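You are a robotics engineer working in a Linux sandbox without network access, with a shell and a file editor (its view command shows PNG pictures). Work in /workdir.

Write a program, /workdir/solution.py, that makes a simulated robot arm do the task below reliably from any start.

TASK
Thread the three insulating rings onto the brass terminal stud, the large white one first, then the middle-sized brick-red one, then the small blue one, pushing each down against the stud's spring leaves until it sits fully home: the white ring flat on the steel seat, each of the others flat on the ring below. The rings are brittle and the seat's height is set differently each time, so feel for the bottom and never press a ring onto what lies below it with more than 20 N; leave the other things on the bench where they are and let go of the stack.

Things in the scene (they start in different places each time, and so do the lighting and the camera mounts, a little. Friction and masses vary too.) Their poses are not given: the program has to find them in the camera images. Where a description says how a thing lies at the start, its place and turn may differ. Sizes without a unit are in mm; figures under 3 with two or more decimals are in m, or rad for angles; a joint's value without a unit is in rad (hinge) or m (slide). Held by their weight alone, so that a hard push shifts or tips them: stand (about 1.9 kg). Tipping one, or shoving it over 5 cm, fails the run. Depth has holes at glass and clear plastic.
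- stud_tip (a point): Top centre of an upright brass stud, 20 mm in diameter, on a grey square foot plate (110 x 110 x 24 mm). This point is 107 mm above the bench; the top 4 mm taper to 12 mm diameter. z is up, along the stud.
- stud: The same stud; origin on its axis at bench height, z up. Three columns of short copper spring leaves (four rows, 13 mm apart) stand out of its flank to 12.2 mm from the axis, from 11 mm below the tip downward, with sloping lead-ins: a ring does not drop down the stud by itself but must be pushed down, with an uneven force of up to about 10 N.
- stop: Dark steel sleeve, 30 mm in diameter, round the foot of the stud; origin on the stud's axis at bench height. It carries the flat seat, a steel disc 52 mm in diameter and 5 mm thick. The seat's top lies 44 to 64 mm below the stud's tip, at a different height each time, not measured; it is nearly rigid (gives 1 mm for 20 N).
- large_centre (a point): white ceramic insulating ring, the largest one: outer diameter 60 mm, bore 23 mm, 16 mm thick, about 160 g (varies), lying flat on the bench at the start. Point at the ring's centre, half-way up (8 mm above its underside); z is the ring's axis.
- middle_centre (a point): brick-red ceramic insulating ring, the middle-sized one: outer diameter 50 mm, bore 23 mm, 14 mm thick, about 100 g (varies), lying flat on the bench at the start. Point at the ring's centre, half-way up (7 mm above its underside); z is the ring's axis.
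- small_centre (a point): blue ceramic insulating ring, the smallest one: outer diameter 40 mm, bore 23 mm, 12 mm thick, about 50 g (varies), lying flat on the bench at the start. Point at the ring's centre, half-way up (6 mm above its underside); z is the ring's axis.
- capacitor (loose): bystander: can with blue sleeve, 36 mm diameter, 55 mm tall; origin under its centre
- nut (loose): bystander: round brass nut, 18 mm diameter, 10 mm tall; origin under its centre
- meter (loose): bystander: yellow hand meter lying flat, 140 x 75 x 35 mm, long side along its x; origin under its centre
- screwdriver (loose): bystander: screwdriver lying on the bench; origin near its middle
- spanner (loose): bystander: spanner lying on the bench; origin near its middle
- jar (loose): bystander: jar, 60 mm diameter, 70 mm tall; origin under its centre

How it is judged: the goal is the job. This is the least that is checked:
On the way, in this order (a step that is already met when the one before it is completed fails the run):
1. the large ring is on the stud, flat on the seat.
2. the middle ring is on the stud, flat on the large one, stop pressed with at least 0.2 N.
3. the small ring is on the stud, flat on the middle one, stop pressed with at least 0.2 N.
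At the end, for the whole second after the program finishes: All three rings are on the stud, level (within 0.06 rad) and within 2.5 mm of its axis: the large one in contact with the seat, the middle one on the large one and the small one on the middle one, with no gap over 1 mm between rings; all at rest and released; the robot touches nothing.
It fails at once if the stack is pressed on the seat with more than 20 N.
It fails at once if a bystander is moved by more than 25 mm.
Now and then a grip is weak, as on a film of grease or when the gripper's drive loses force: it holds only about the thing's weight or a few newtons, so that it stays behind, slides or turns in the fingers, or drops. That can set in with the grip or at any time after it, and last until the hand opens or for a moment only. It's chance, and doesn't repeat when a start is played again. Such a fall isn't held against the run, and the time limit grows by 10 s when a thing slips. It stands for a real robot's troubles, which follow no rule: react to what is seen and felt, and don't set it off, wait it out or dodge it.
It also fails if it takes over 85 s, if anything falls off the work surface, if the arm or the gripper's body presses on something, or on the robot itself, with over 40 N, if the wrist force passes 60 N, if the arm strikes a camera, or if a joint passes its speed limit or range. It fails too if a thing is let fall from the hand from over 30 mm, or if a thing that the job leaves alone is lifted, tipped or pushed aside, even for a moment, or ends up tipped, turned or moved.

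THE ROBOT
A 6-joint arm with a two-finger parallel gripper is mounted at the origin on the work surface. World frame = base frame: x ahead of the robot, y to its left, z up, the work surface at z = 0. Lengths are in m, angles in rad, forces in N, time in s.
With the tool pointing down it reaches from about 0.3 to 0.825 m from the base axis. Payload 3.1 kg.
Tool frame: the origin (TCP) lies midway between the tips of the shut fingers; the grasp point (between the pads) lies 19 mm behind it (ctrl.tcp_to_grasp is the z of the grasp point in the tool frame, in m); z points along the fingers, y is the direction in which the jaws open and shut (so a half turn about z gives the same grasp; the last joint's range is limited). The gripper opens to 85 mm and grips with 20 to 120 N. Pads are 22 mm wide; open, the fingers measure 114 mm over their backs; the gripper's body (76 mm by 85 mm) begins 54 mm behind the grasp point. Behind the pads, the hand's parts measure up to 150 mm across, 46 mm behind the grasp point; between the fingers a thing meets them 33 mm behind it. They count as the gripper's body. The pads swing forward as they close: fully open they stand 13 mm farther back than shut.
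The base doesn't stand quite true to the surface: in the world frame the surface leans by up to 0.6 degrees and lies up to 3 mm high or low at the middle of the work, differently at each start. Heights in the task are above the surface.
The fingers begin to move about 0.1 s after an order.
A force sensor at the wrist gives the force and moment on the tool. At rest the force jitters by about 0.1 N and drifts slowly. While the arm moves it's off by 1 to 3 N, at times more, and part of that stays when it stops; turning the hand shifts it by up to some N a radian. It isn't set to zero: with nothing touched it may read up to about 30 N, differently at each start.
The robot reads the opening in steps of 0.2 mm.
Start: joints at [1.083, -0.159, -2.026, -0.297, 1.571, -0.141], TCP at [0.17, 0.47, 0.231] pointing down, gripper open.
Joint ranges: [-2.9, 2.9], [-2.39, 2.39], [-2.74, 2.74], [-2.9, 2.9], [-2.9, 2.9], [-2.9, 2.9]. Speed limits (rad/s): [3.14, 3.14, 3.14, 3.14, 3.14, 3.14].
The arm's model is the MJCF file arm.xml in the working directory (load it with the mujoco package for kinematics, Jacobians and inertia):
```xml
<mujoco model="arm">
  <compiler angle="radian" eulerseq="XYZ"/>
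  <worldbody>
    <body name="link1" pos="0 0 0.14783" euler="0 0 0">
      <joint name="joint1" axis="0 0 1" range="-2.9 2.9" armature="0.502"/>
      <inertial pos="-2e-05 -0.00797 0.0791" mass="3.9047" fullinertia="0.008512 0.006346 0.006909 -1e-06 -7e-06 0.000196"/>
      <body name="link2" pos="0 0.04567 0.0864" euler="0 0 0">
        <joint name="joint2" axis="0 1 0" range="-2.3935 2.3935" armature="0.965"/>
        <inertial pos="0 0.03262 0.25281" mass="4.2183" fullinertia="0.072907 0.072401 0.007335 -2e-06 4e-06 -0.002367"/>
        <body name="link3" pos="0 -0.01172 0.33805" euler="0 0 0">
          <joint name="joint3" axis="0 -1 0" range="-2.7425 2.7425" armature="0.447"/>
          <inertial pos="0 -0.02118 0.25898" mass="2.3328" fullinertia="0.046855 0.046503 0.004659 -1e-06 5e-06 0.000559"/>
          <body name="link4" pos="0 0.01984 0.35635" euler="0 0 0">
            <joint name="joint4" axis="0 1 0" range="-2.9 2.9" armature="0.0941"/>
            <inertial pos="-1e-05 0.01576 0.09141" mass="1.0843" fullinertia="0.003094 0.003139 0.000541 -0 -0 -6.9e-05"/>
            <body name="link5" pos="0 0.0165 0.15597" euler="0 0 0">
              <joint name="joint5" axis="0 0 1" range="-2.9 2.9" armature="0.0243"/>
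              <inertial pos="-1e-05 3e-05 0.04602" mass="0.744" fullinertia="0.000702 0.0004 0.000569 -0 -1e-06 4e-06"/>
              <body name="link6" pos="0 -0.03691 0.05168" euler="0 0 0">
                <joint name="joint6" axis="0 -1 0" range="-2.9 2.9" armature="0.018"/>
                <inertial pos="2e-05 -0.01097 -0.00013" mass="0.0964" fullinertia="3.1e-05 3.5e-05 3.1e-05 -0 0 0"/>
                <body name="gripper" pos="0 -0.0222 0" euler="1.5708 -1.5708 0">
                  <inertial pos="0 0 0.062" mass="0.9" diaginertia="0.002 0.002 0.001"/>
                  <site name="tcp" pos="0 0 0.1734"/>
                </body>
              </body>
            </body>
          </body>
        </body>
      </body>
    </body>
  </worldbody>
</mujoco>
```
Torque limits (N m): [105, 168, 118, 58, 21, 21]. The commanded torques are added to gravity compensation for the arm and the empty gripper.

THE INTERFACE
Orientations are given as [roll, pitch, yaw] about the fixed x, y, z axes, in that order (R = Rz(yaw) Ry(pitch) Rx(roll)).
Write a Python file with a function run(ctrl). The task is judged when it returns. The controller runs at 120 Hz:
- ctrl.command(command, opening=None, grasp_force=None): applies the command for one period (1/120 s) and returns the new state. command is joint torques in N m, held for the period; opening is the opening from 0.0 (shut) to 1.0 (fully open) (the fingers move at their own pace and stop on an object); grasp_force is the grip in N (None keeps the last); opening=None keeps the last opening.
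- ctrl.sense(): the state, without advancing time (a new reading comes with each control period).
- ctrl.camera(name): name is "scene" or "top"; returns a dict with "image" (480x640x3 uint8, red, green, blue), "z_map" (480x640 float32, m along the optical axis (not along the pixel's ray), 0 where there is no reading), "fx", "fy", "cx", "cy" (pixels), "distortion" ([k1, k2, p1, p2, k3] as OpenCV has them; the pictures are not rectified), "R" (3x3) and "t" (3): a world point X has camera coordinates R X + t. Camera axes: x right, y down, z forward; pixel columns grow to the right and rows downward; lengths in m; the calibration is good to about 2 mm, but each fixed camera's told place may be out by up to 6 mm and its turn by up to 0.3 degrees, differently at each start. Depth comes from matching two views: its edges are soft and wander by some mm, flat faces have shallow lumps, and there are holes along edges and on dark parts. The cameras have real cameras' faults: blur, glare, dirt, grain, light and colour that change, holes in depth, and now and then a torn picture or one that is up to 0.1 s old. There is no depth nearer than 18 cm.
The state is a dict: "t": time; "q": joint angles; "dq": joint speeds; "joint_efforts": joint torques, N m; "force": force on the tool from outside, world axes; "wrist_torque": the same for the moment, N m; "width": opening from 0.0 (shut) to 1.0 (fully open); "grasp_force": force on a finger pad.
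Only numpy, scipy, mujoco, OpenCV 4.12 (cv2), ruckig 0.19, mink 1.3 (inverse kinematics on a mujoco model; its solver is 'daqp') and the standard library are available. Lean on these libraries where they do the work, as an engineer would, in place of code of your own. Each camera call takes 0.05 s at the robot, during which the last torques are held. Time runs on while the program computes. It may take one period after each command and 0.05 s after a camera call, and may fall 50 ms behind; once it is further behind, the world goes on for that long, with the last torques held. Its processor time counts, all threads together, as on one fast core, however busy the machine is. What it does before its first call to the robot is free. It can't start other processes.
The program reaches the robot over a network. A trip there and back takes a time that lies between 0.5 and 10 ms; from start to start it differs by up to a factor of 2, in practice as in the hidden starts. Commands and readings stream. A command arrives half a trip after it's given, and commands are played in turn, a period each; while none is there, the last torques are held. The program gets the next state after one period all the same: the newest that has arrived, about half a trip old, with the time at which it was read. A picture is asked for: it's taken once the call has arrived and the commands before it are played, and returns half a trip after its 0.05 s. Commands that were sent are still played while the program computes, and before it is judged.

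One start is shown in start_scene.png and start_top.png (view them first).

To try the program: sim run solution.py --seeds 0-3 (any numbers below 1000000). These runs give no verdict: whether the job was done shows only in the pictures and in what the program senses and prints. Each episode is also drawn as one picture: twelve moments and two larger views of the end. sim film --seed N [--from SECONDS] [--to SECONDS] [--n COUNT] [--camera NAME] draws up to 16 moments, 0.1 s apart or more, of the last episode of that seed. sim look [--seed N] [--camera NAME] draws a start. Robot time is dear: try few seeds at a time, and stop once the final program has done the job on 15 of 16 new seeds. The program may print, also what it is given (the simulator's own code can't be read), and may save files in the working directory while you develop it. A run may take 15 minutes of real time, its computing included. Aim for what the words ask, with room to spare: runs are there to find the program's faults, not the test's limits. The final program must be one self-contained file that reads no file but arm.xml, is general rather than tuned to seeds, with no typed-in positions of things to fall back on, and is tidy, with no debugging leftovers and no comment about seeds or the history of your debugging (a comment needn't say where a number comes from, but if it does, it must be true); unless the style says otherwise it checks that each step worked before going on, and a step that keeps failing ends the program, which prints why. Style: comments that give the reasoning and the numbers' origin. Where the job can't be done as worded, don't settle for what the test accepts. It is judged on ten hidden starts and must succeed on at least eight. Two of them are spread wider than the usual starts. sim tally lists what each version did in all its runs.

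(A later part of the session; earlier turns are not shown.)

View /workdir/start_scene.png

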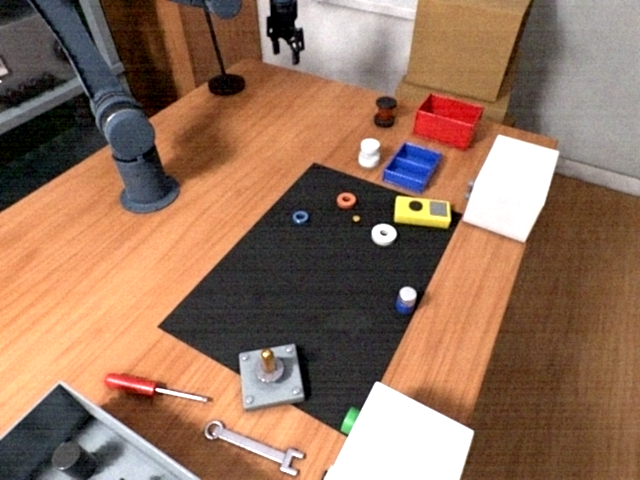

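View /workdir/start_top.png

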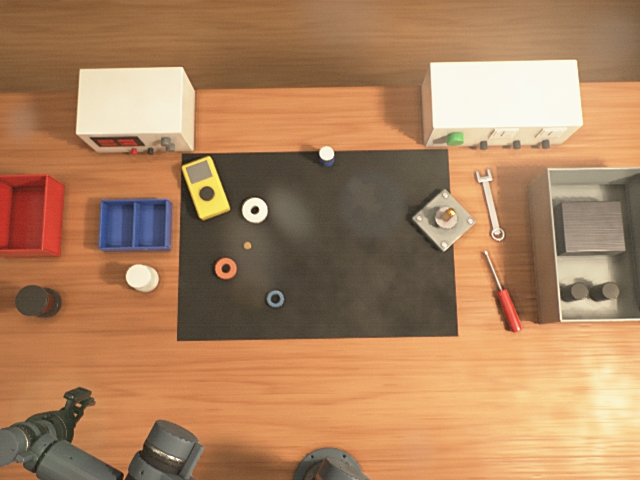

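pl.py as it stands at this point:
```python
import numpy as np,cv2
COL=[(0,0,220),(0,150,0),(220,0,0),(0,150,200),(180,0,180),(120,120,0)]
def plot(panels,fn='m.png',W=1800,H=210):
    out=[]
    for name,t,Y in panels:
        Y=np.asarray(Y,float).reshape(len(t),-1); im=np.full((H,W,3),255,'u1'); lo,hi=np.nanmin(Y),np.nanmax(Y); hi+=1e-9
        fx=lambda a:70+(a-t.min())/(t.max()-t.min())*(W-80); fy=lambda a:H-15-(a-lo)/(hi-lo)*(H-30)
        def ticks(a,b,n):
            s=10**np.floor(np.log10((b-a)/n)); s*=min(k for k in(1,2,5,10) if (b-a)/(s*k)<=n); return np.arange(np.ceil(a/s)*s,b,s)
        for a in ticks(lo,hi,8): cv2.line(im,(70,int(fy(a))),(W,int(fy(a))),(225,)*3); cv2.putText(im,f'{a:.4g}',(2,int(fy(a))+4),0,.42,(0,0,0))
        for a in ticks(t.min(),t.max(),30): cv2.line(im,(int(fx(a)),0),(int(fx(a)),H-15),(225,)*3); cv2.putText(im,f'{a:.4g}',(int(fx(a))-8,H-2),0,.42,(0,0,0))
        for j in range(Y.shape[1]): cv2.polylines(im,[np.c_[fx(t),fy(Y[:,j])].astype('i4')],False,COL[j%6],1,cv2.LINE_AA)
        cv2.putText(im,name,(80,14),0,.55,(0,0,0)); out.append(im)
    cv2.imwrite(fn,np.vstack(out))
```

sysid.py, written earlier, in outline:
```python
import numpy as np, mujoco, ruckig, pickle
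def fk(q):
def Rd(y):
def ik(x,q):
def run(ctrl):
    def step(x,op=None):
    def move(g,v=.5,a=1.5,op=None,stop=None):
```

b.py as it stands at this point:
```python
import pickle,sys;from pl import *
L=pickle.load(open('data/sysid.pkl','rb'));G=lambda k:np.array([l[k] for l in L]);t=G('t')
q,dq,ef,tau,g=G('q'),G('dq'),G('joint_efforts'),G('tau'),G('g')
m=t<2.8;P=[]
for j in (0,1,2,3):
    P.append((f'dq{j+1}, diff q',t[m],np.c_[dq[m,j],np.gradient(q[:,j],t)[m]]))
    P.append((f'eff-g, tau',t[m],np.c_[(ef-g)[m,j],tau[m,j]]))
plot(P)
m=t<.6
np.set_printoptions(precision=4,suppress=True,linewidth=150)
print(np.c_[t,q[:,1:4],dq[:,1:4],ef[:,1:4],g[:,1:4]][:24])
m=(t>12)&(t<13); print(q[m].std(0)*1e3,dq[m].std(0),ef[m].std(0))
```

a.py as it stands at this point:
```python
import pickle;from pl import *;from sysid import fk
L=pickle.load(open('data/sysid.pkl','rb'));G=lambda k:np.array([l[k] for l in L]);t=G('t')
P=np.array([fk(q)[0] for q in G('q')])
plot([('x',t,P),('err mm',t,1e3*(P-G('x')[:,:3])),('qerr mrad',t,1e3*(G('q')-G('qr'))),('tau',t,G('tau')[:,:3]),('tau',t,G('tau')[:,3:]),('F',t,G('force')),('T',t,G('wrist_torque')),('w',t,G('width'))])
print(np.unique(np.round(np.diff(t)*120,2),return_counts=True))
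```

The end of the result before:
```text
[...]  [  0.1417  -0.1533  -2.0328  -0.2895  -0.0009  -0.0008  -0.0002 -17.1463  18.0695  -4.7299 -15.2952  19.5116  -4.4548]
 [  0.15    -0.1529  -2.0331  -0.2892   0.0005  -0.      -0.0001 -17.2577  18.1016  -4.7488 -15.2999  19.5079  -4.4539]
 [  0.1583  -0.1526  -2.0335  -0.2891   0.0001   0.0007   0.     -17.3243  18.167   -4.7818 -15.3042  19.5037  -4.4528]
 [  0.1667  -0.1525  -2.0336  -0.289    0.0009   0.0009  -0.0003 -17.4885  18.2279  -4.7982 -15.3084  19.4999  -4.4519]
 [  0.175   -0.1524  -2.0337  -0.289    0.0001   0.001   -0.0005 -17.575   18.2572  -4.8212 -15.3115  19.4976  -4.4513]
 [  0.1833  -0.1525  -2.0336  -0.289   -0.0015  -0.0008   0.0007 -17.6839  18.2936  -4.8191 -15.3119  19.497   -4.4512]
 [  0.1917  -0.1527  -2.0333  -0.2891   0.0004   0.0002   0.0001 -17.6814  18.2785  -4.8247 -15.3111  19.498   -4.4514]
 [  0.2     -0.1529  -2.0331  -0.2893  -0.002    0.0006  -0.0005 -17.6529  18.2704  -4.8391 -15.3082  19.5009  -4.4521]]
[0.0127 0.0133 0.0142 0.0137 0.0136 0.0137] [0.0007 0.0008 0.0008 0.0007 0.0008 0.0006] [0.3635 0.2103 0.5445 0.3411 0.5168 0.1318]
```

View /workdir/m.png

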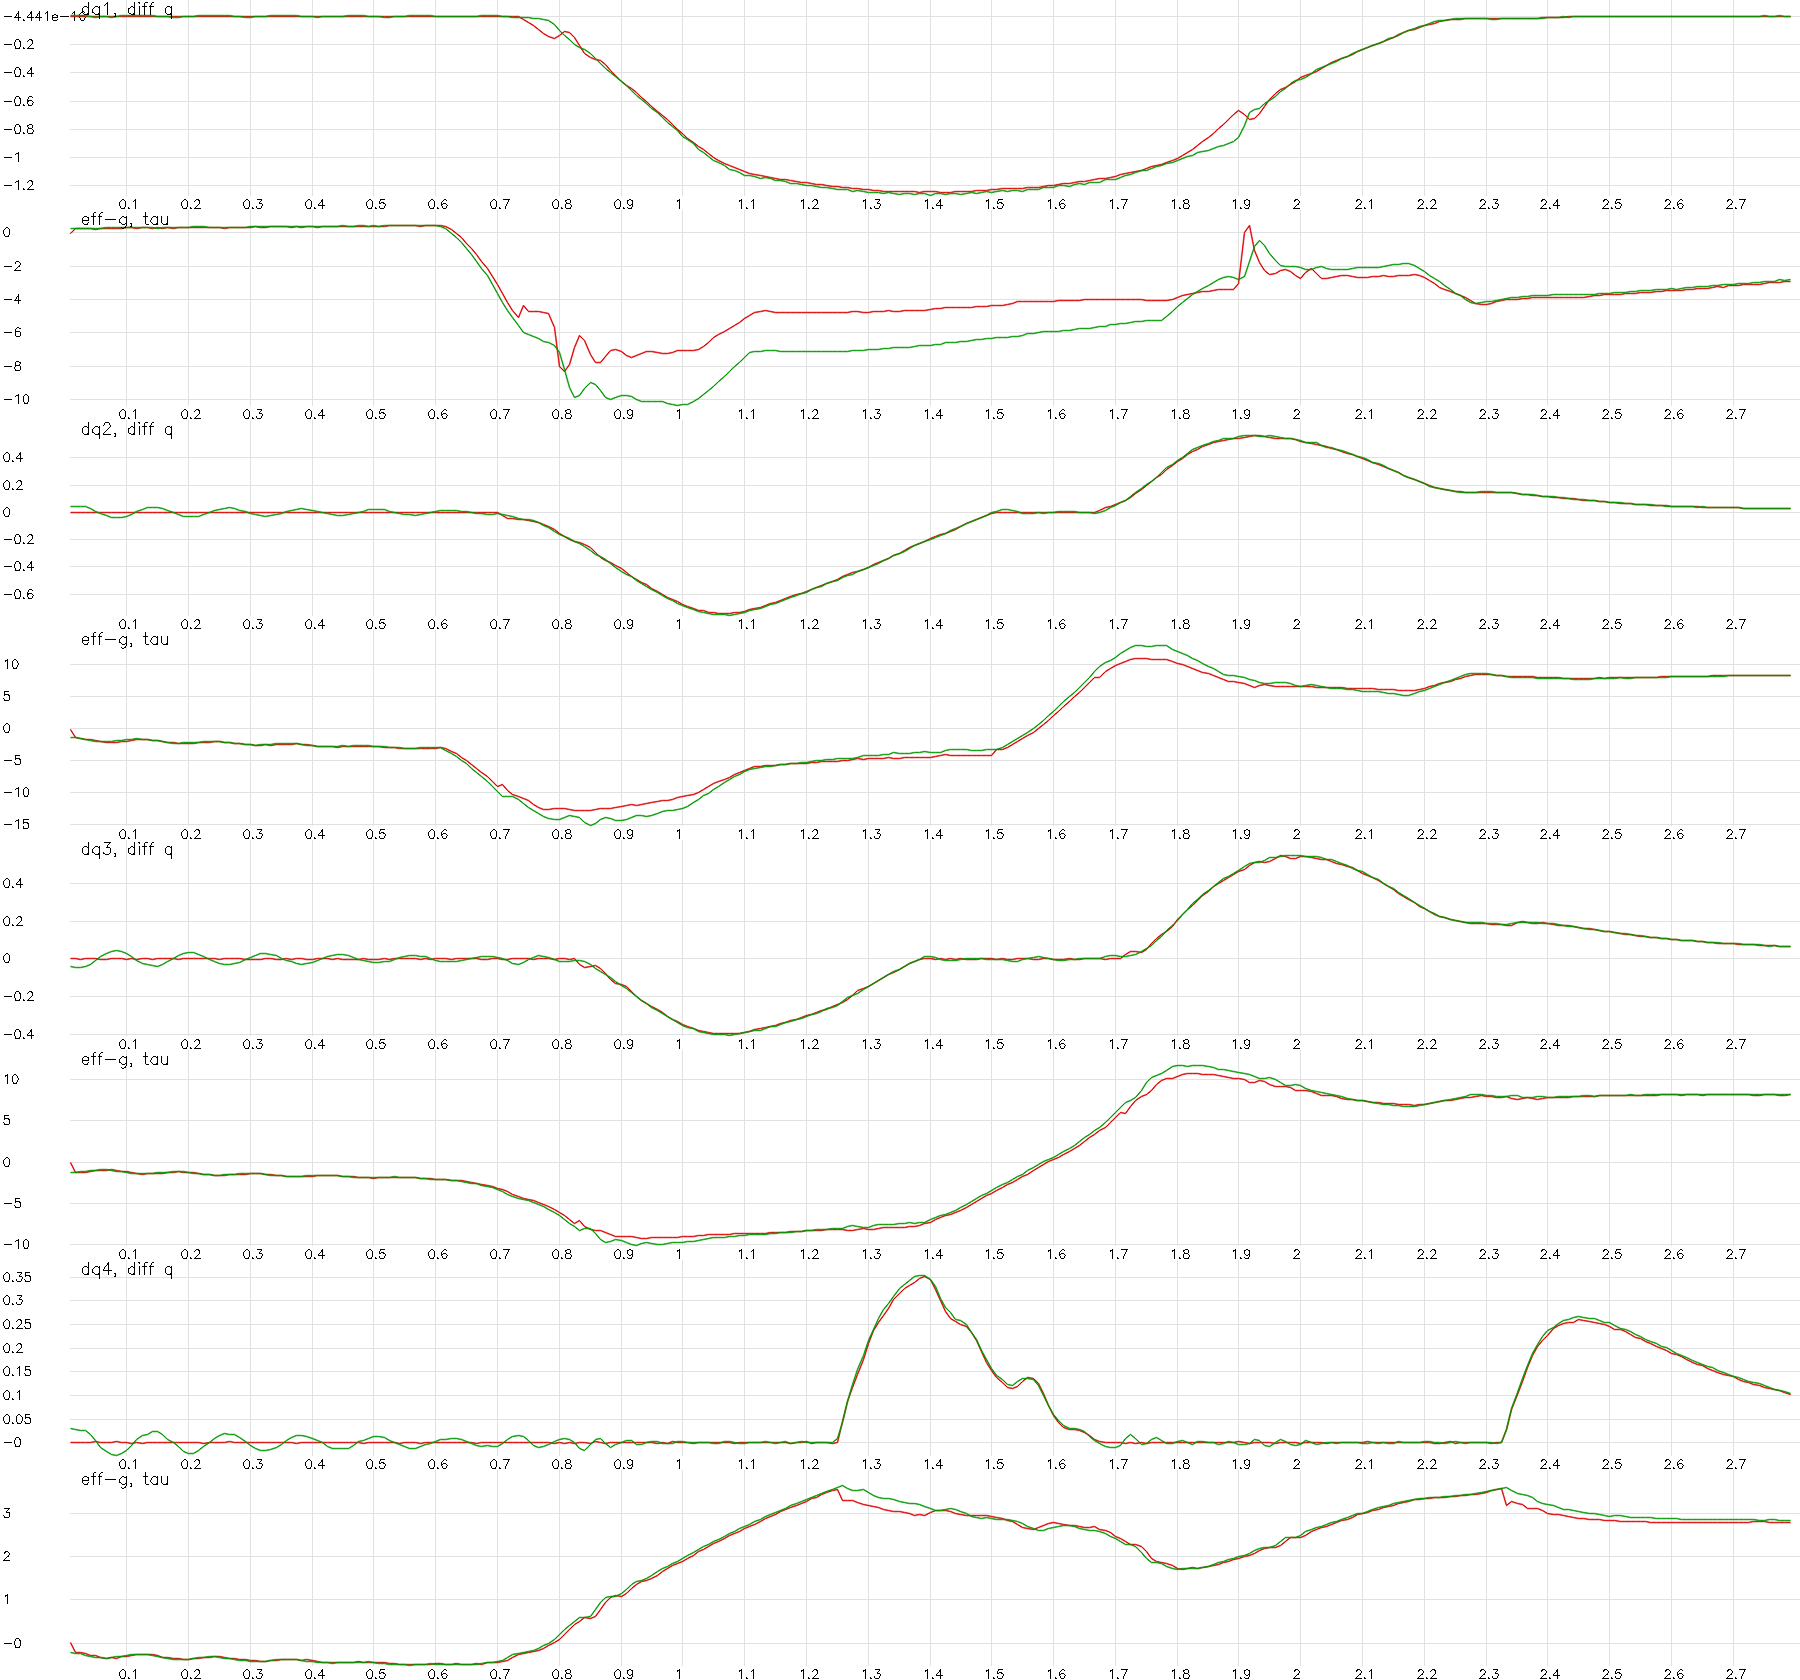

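```bash
cd /workdir; cat > sysid2.py <<'E'
exec(open('sysid.py').read().split('def run')[0])
FC=np.array([3.9,8.0,8.0,2.7,1.0,1.0]); JM=m.dof_armature.copy()
def run(ctrl):
    s=ctrl.sense(); log=[]
    p,R,J=fk(s['q']); x=np.r_[p,np.arctan2(R[1,0],R[0,0])]
    qr=ik(x,ik(x,s['q'])); vr=np.zeros(6); I=np.zeros(6); M=np.zeros((6,6)); off=s['q']-qr; ql=np.zeros(6)
    def step(x,op=None):
        nonlocal s,qr,vr,I,off,ql
        q=ik(x,qr); v=(q-qr)/DT; a=(v-vr)/DT
        qr,vr=q,v; off*=.97
        d.qpos[:]=s['q']; d.qvel[:]=0; mujoco.mj_forward(m,d); g=d.qfrc_bias.copy(); d.qvel[:]=v; mujoco.mj_forward(m,d); mujoco.mj_fullM(m,d,M)
        e=q+off-v*2*DT-s['q']
        mom=JM*s['dq']+(M-np.diag(JM))@ql
        tau=M@(a+450*e+36*(v-a*2*DT))-36*mom+d.qfrc_bias-g+FC*np.tanh((v+5*e)/.008)+np.array([2,2,1,.5,.2,.2])*v
        o=s; s=ctrl.command(tau,op)
        if s['t']>o['t']: ql=(s['q']-o['q'])/(s['t']-o['t'])
        log.append(dict(s,tau=tau,qr=q,vr=v,ar=a,x=x.copy(),g=g))
    def move(g,v=.5,a=1.5,op=None,stop=None):
        nonlocal x
        o=ruckig.Ruckig(4,DT);i=ruckig.InputParameter(4);u=ruckig.OutputParameter(4)
        i.current_position=list(x);i.target_position=list(g);i.max_velocity=[v]*3+[1.5];i.max_acceleration=[a]*3+[5];i.max_jerk=[10]*3+[40];i.synchronization=ruckig.Synchronization.Phase
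        while True:
            r=o.update(i,u);u.pass_to_input(i);x=np.array(u.new_position);step(x,op)
            if r!=ruckig.Result.Working or (stop and stop()):break
    def wait(t,op=None):
        for _ in range(int(t/DT)): step(x,op)
    y=x[3]
    try:
        wait(.3); move([.68,0,.25,y-.5],v=.4,a=1); wait(.6)
        for dd in ([0,0,-.02,0],[0,0,.02,0],[0,.02,0,.1],[0,-.02,0,-.1]):
            move(x+dd,v=.02);wait(.3)
        move([.38,0,.1,y],v=.4,a=1,op=0.);move([.38,0.0,.02,y]);wait(.3);f0=s['force'].copy()
        move([.38,0.0,-.01,y],v=.012,stop=lambda:s['force'][2]-f0[2]>8);wait(.5)
        move([.38,0,.05,y]);wait(.8,1.)
    finally:
        pickle.dump(log,open('data/sysid.pkl','wb'))
E
cp data/sysid.pkl data/sysid_a.pkl; sim run sysid2.py --seeds 1; python a.py
```

View /workdir/m.png

```text
seed 1: ran (15.29 s, 0.06 s of it while the program computed)
  peaks (forces smoothed over 0.04 s; joint_speed as a share of its limit): {'wrist_N': 18.02, 'joint_speed': 0.53}
seed 1 drawn, picture: /workdir/pics/film_16_1.png
1 run
(array([1.  , 1.01]), array([1114,  557]))
```

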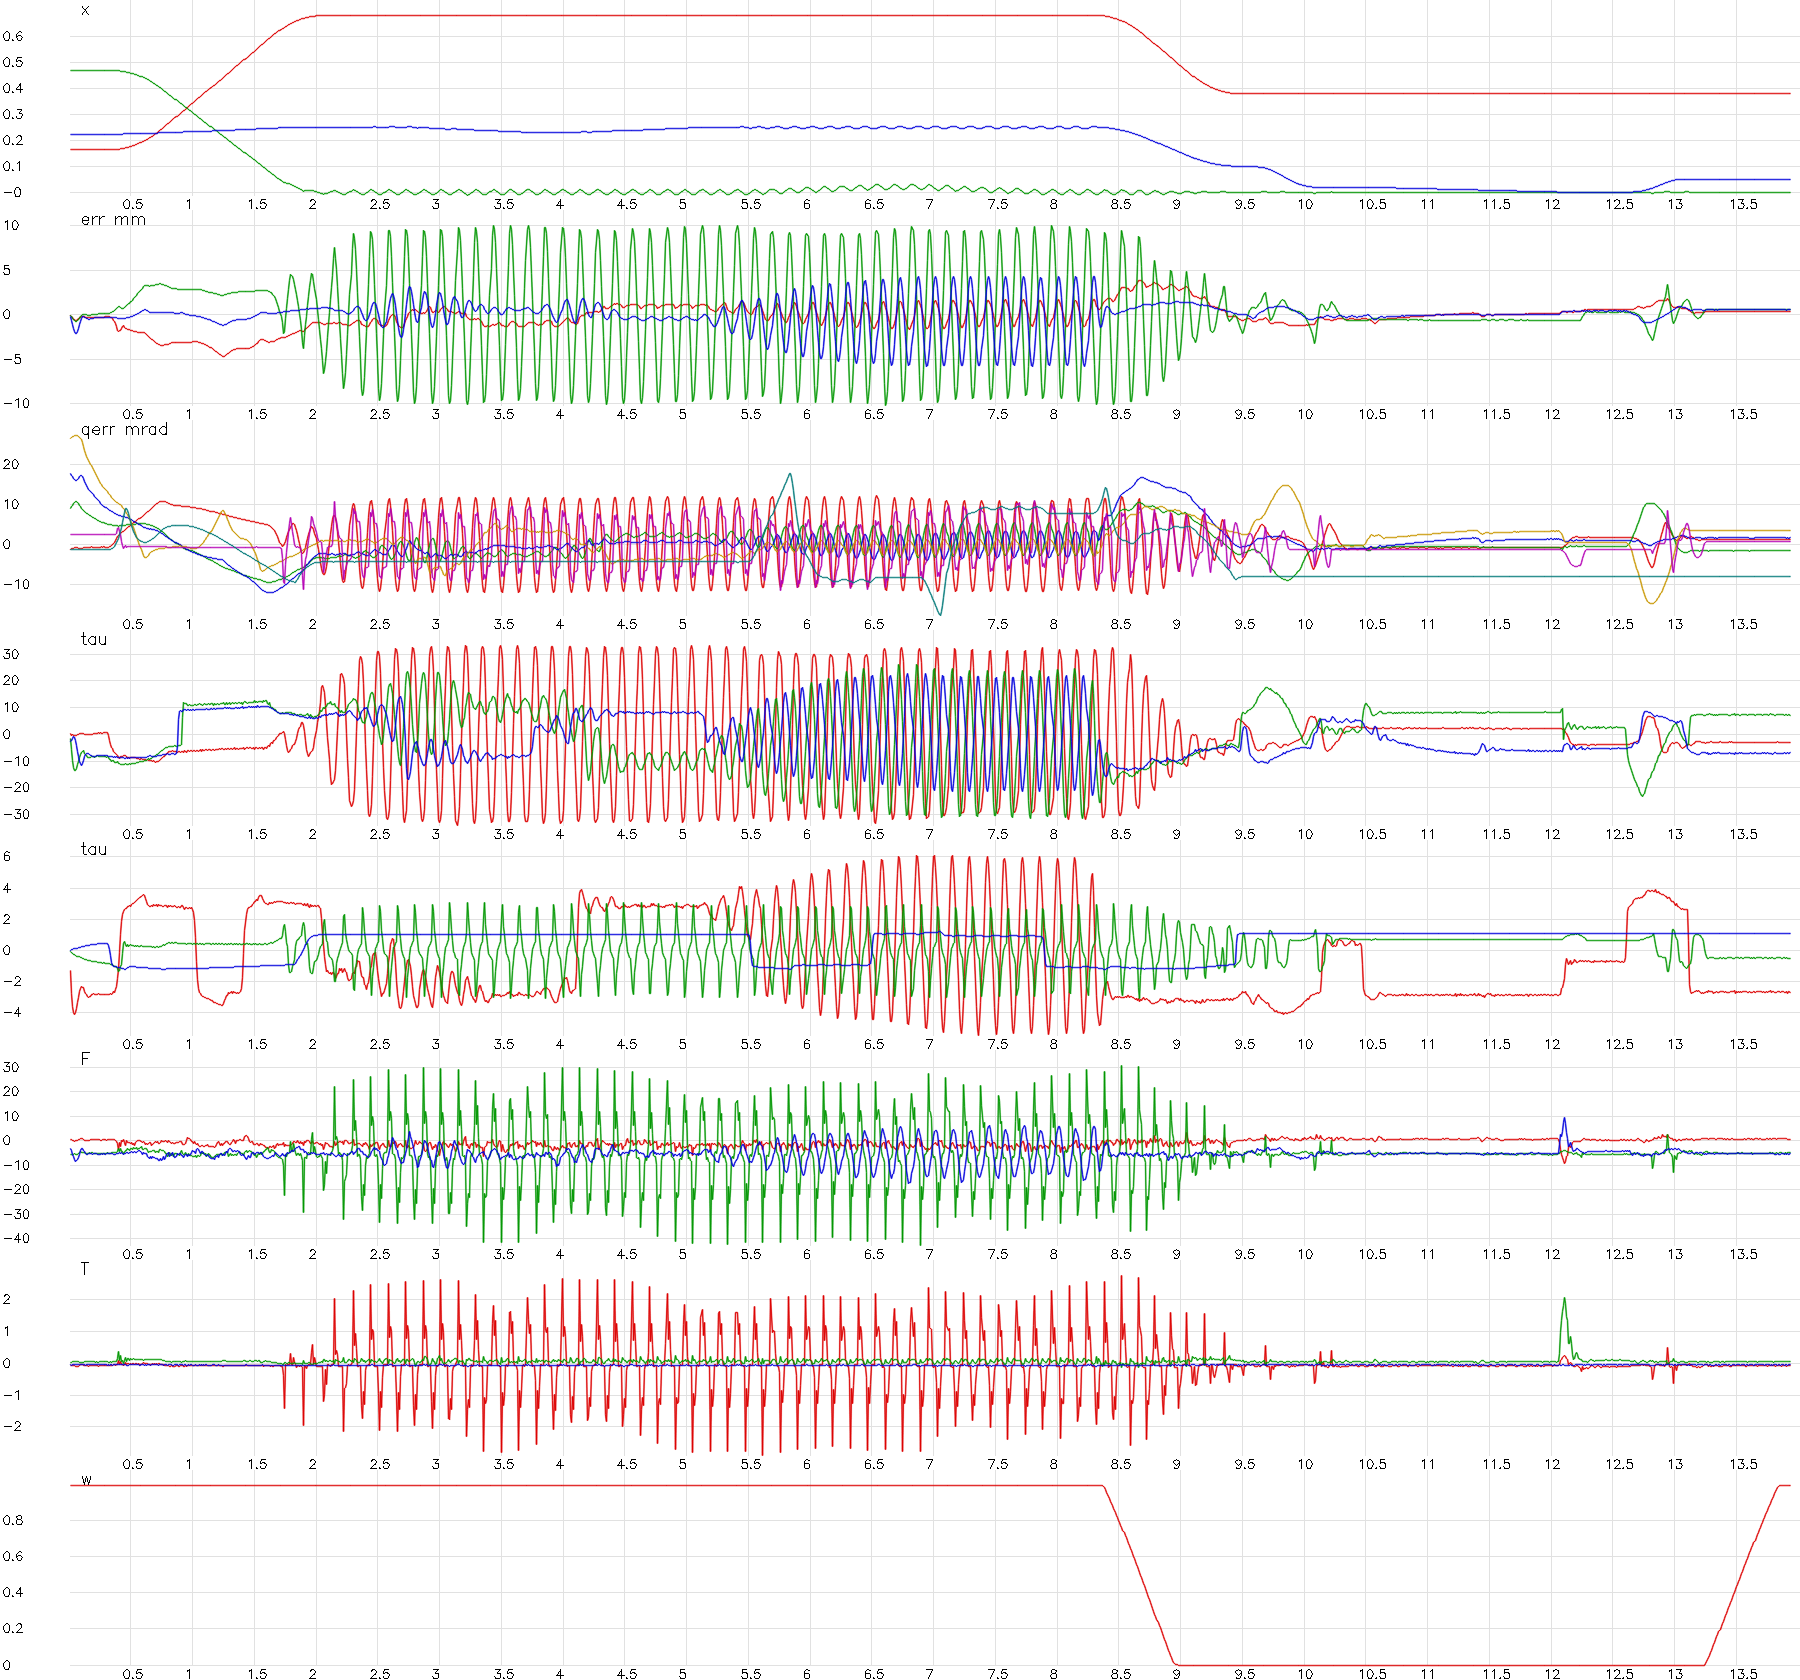

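```bash
cd /workdir; cp data/sysid.pkl data/sysid_b.pkl; cat > b.py <<'E'
import pickle,sys;from pl import *
from sysid import *
np.set_printoptions(precision=4,suppress=True,linewidth=150)
for fn in 'ab':
    L=pickle.load(open(f'data/sysid_{fn}.pkl','rb'));G=lambda k:np.array([l[k] for l in L]);t=G('t')
    q,dq,ef,tau,g=G('q'),G('dq'),G('joint_efforts'),G('tau'),G('g')
    N=len(t);i=np.arange(6,N-2)
    for j in range(6):
        A=np.c_[tuple(tau[i-k,j] for k in range(0,4))+(dq[i,j],dq[i,j]-dq[i-1,j],g[i,j])]
        c=np.linalg.lstsq(A,(ef-g)[i,j],rcond=None)[0]; print(fn,j,c,np.std(A@c-(ef-g)[i,j]))
    # momentum balance
    Pm=[];C=[];M=np.zeros((6,6));ql=np.gradient(q,DT,axis=0);JM=m.dof_armature
    acc=np.gradient(ql,DT,axis=0);accm=np.gradient(dq,DT,axis=0);TL=[]
    for k in range(N):
        d.qpos[:]=q[k];d.qvel[:]=ql[k];mujoco.mj_forward(m,d);mujoco.mj_fullM(m,d,M)
        TL.append((M-np.diag(JM))@acc[k]+d.qfrc_bias)
    TL=np.array(TL); fr=np.roll(tau,1,0)+g-TL-JM*accm
    from scipy.ndimage import uniform_filter1d as uf
    for j in range(6):
        r=[]
        for lo,hi in ((.004,.01),(.01,.02),(.02,.04),(.04,.08),(.08,.2),(.2,.5),(.5,2)):
            for sg in(1,-1):
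                mk=(uf(((sg*dq[:,j]>lo*.5)&(sg*dq[:,j]<hi*2))*1.,7)>.99)&(sg*dq[:,j]>lo)&(sg*dq[:,j]<hi)
                r.append(np.median(uf(fr[:,j],5)[mk]) if mk.sum()>4 else np.nan)
        print('fric',j,np.round(r,2))
th=np.cumsum((dq+np.roll(dq,1,0))/2,0)*DT
mk=(t>6)&(t<6.6);P=[]
for j in (0,1,3,4):
    P.append((f'th-q mrad, TL {j+1}',t[mk],np.c_[1e3*((th-q)[mk,j]-(th-q)[mk,j].mean()),(TL[mk,j]-TL[mk,j].mean())*(.3,.1,0,1,2)[j]]))
    P.append((f'dq, ql',t[mk],np.c_[dq[mk,j],ql[mk,j]]))
plot(P)
E
python b.py
```

View /workdir/m.png

```text
a 0 [ -0.0272   1.0973  -0.1095   0.0382  -1.7278 -51.7439   0.    ] 0.10753239410310644
a 1 [  0.009    0.9875   0.0102  -0.007   -1.321  -55.2738  -0.0021] 0.0668090681638481
a 2 [  0.0057   0.9915   0.0082  -0.0057  -0.9621 -25.2753   0.    ] 0.03707479309975578
a 3 [ 0.0064  0.9902  0.0098 -0.0063 -0.6293 -6.7951  0.0002] 0.012874053663319783
a 4 [-0.0038  1.0036 -0.004  -0.     -0.0275 -3.6663  0.8106] 0.0061970186655621136
a 5 [  0.0004   0.9991   0.0009  -0.0003  -0.2858  -1.1182 -23.2245] 0.004499090284123275
fric 0 [  nan -4.    4.04 -4.02  4.08 -4.03  4.14 -4.12  4.25 -4.26   nan -4.83   nan -6.48]
fric 1 [ 8.35 -8.34  8.32 -8.32  8.32 -8.42  8.34 -8.82  8.39 -7.11  8.74 -8.03  8.89 -9.41]
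fric 2 [ 8.16 -8.15  8.18 -8.18  8.19 -8.2   8.22 -8.22  8.32 -8.26  8.69 -8.53  9.05   nan]
fric 3 [ 2.8  -2.8   2.81 -2.81  2.82 -2.82  2.84 -2.84  2.91 -2.91  3.   -2.97   nan   nan]
fric 4 [nan nan nan nan nan nan nan nan nan nan nan nan nan nan]
fric 5 [  nan   nan   nan   nan  0.91 -0.91  0.92 -0.92  0.95 -0.95  1.03 -1.03   nan -1.19]
b 0 [ -0.1022   1.1331   0.0301  -0.1038  -1.1376 -56.8507   0.    ] 0.9634260639145034
b 1 [ -0.0124   1.0503  -0.0497   0.0135  -1.4527 -58.0743  -0.0069] 0.11376720051229659
b 2 [ -0.0072   1.008    0.0077  -0.011   -0.9542 -26.5884   0.0031] 0.07733588392285998
b 3 [-0.0033  1.0113 -0.0084  0.0002 -0.6378 -7.1073  0.0019] 0.019772486114725873
b 4 [-0.1023  1.2418 -0.1612  0.0182 -0.6652 -2.5271 -3.8945] 0.08772858807589491
b 5 [ 0.0029  1.0037 -0.0129  0.0063 -0.2845 -1.1601 52.9081] 0.004623575631350129
fric 0 [  nan   nan   nan   nan   nan -4.38   nan -4.27   nan -4.54   nan -5.11   nan -6.04]
fric 1 [   nan    nan    nan  -8.44    nan  -8.47   8.13    nan   8.01  -7.93   8.68  -8.98  10.55 -10.64]
fric 2 [  nan   nan   nan   nan  8.15 -8.1   8.14 -8.06  6.78 -8.09  8.59 -8.33  9.35 -9.81]
fric 3 [  nan   nan   nan   nan  2.83 -2.84  2.84 -2.85  2.9  -2.88  2.96 -3.1   3.58 -3.32]
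fric 4 [nan nan nan nan nan nan nan nan nan nan nan nan nan nan]
fric 5 [  nan   nan   nan   nan   nan   nan  0.93 -0.93  0.93 -0.94  0.99 -1.04   nan -1.15]
```

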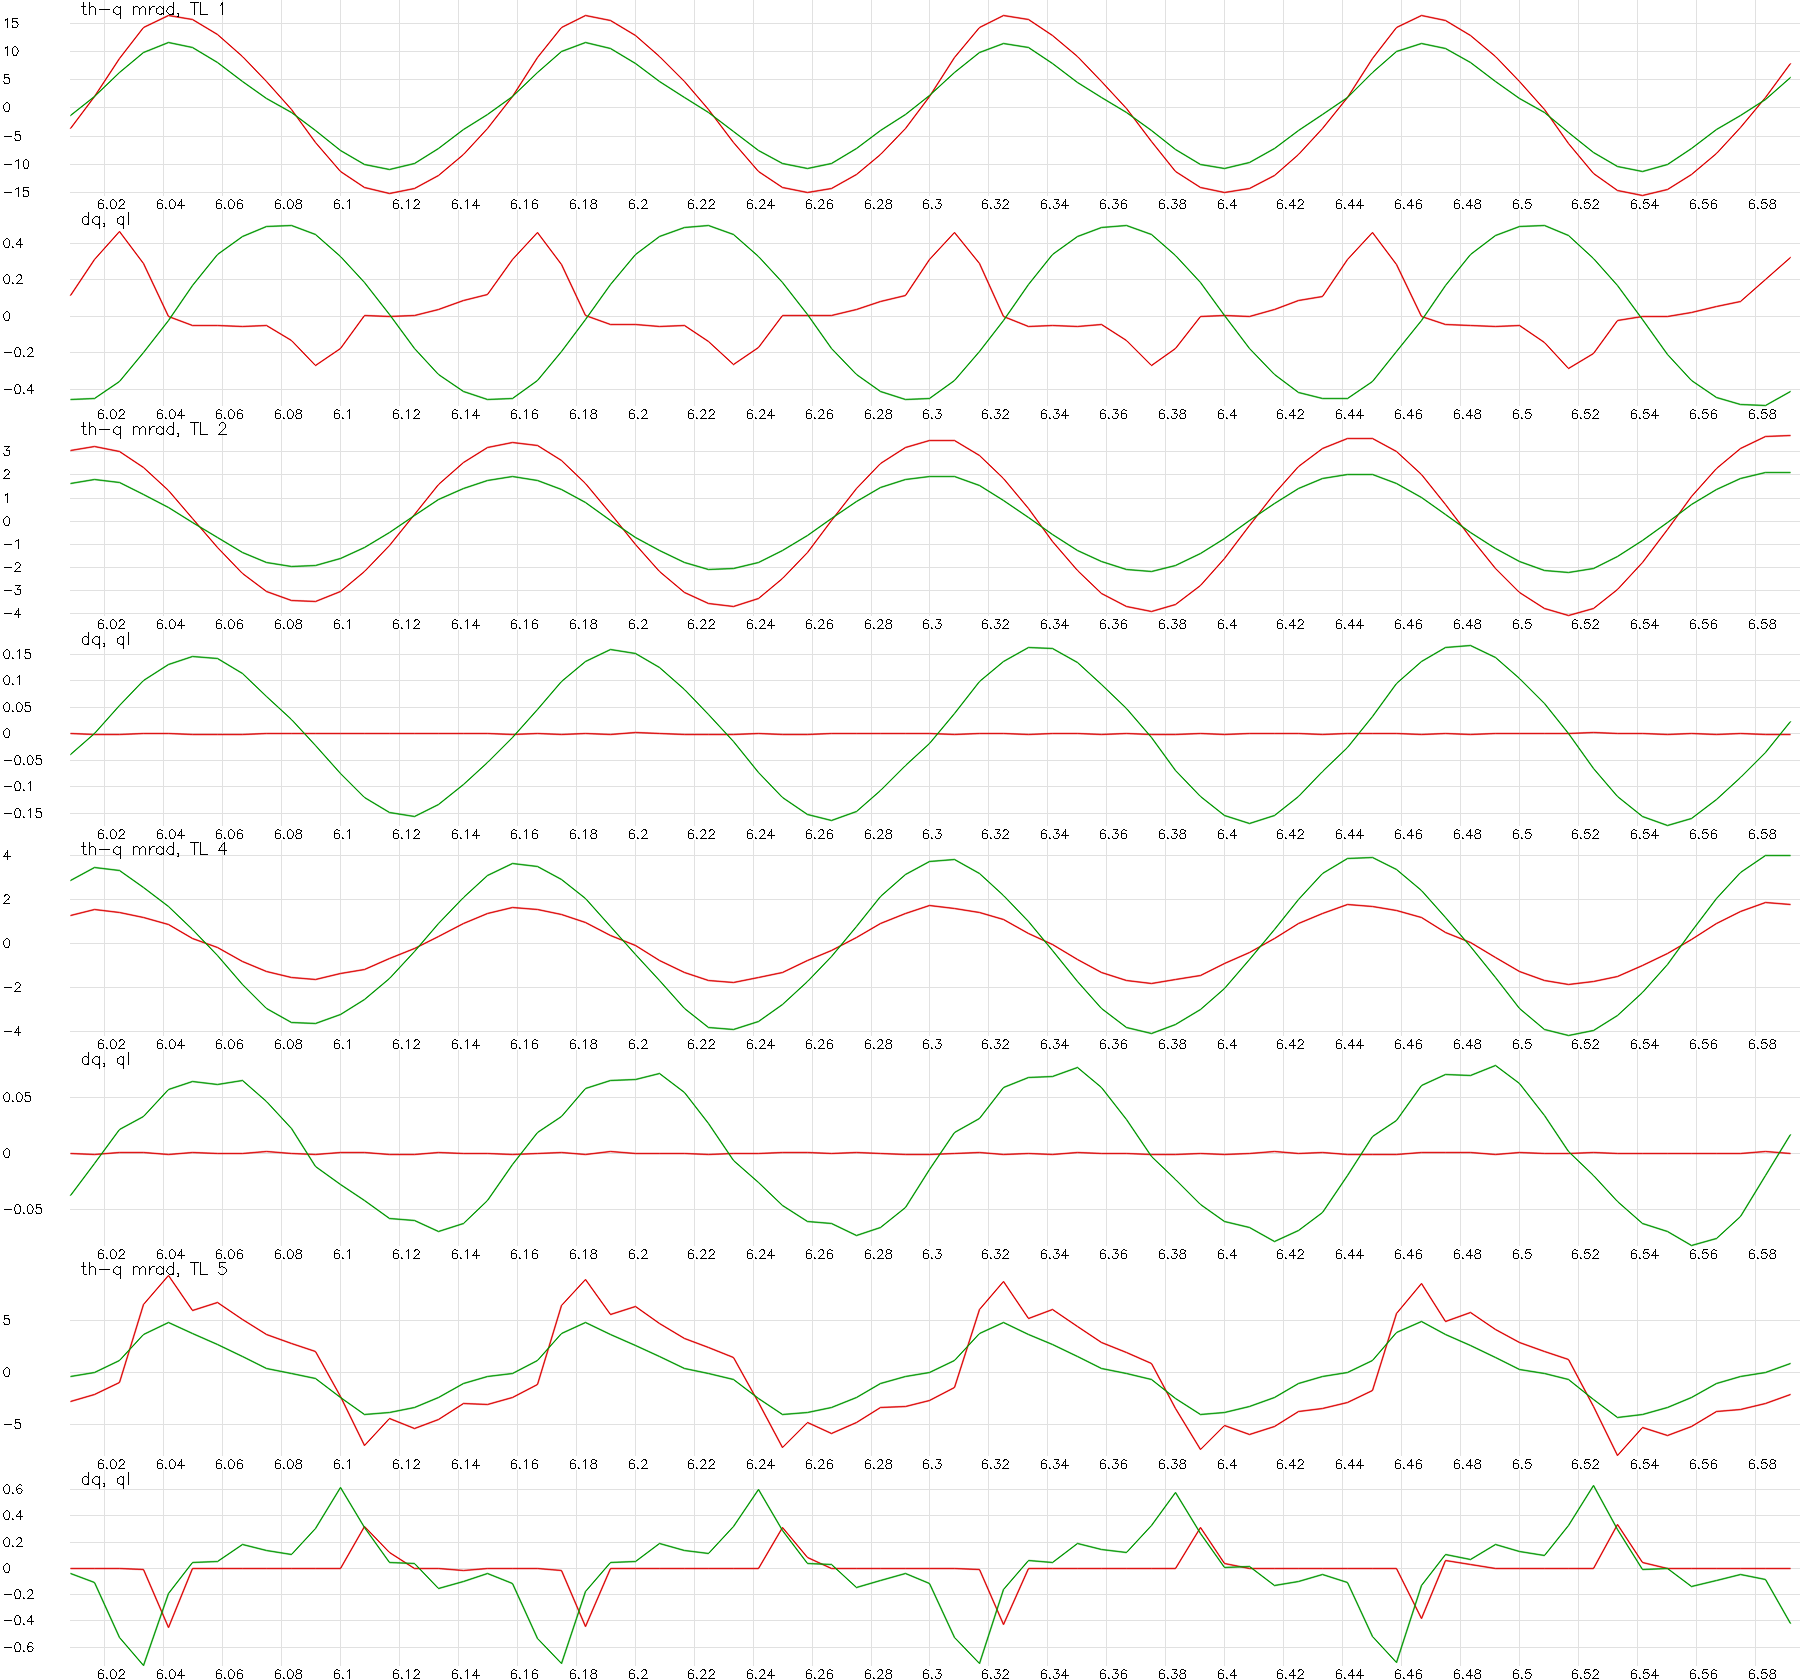

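```bash
cd /workdir; cat > b.py <<'E'
import pickle,sys;from pl import *
from sysid import *
P=[]
for fn,a,b in (('a',0,23),('b',9.3,14)):
    L=pickle.load(open(f'data/sysid_{fn}.pkl','rb'));G=lambda k:np.array([l[k] for l in L]);t=G('t')
    q,dq=G('q'),G('dq');th=np.cumsum((dq+np.roll(dq,1,0))/2,0)*DT;mk=(t>a)&(t<b)
    z=lambda v:1e3*(v[mk]-v[mk][0])
    P.append(('th-q 1,5,6',t[mk],z(th-q)[:,[0,4,5]]))
    if fn=='a':
        P.append(('th-q 2,3,4',t[mk],z(th-q)[:,[1,2,3]]));mk=t>2.6
    P.append(('th1,q1',t[mk],np.c_[z(th)[:,0],z(q)[:,0]]))
    P.append(('th5,q5',t[mk],np.c_[z(th)[:,4],z(q)[:,4]]))
mk=(t>11.9)&(t<12.5)
P.append(('F',t[mk],G('force')[mk]-G('force')[mk][0]))
plot(P)
E
python b.py
```

View /workdir/m.png

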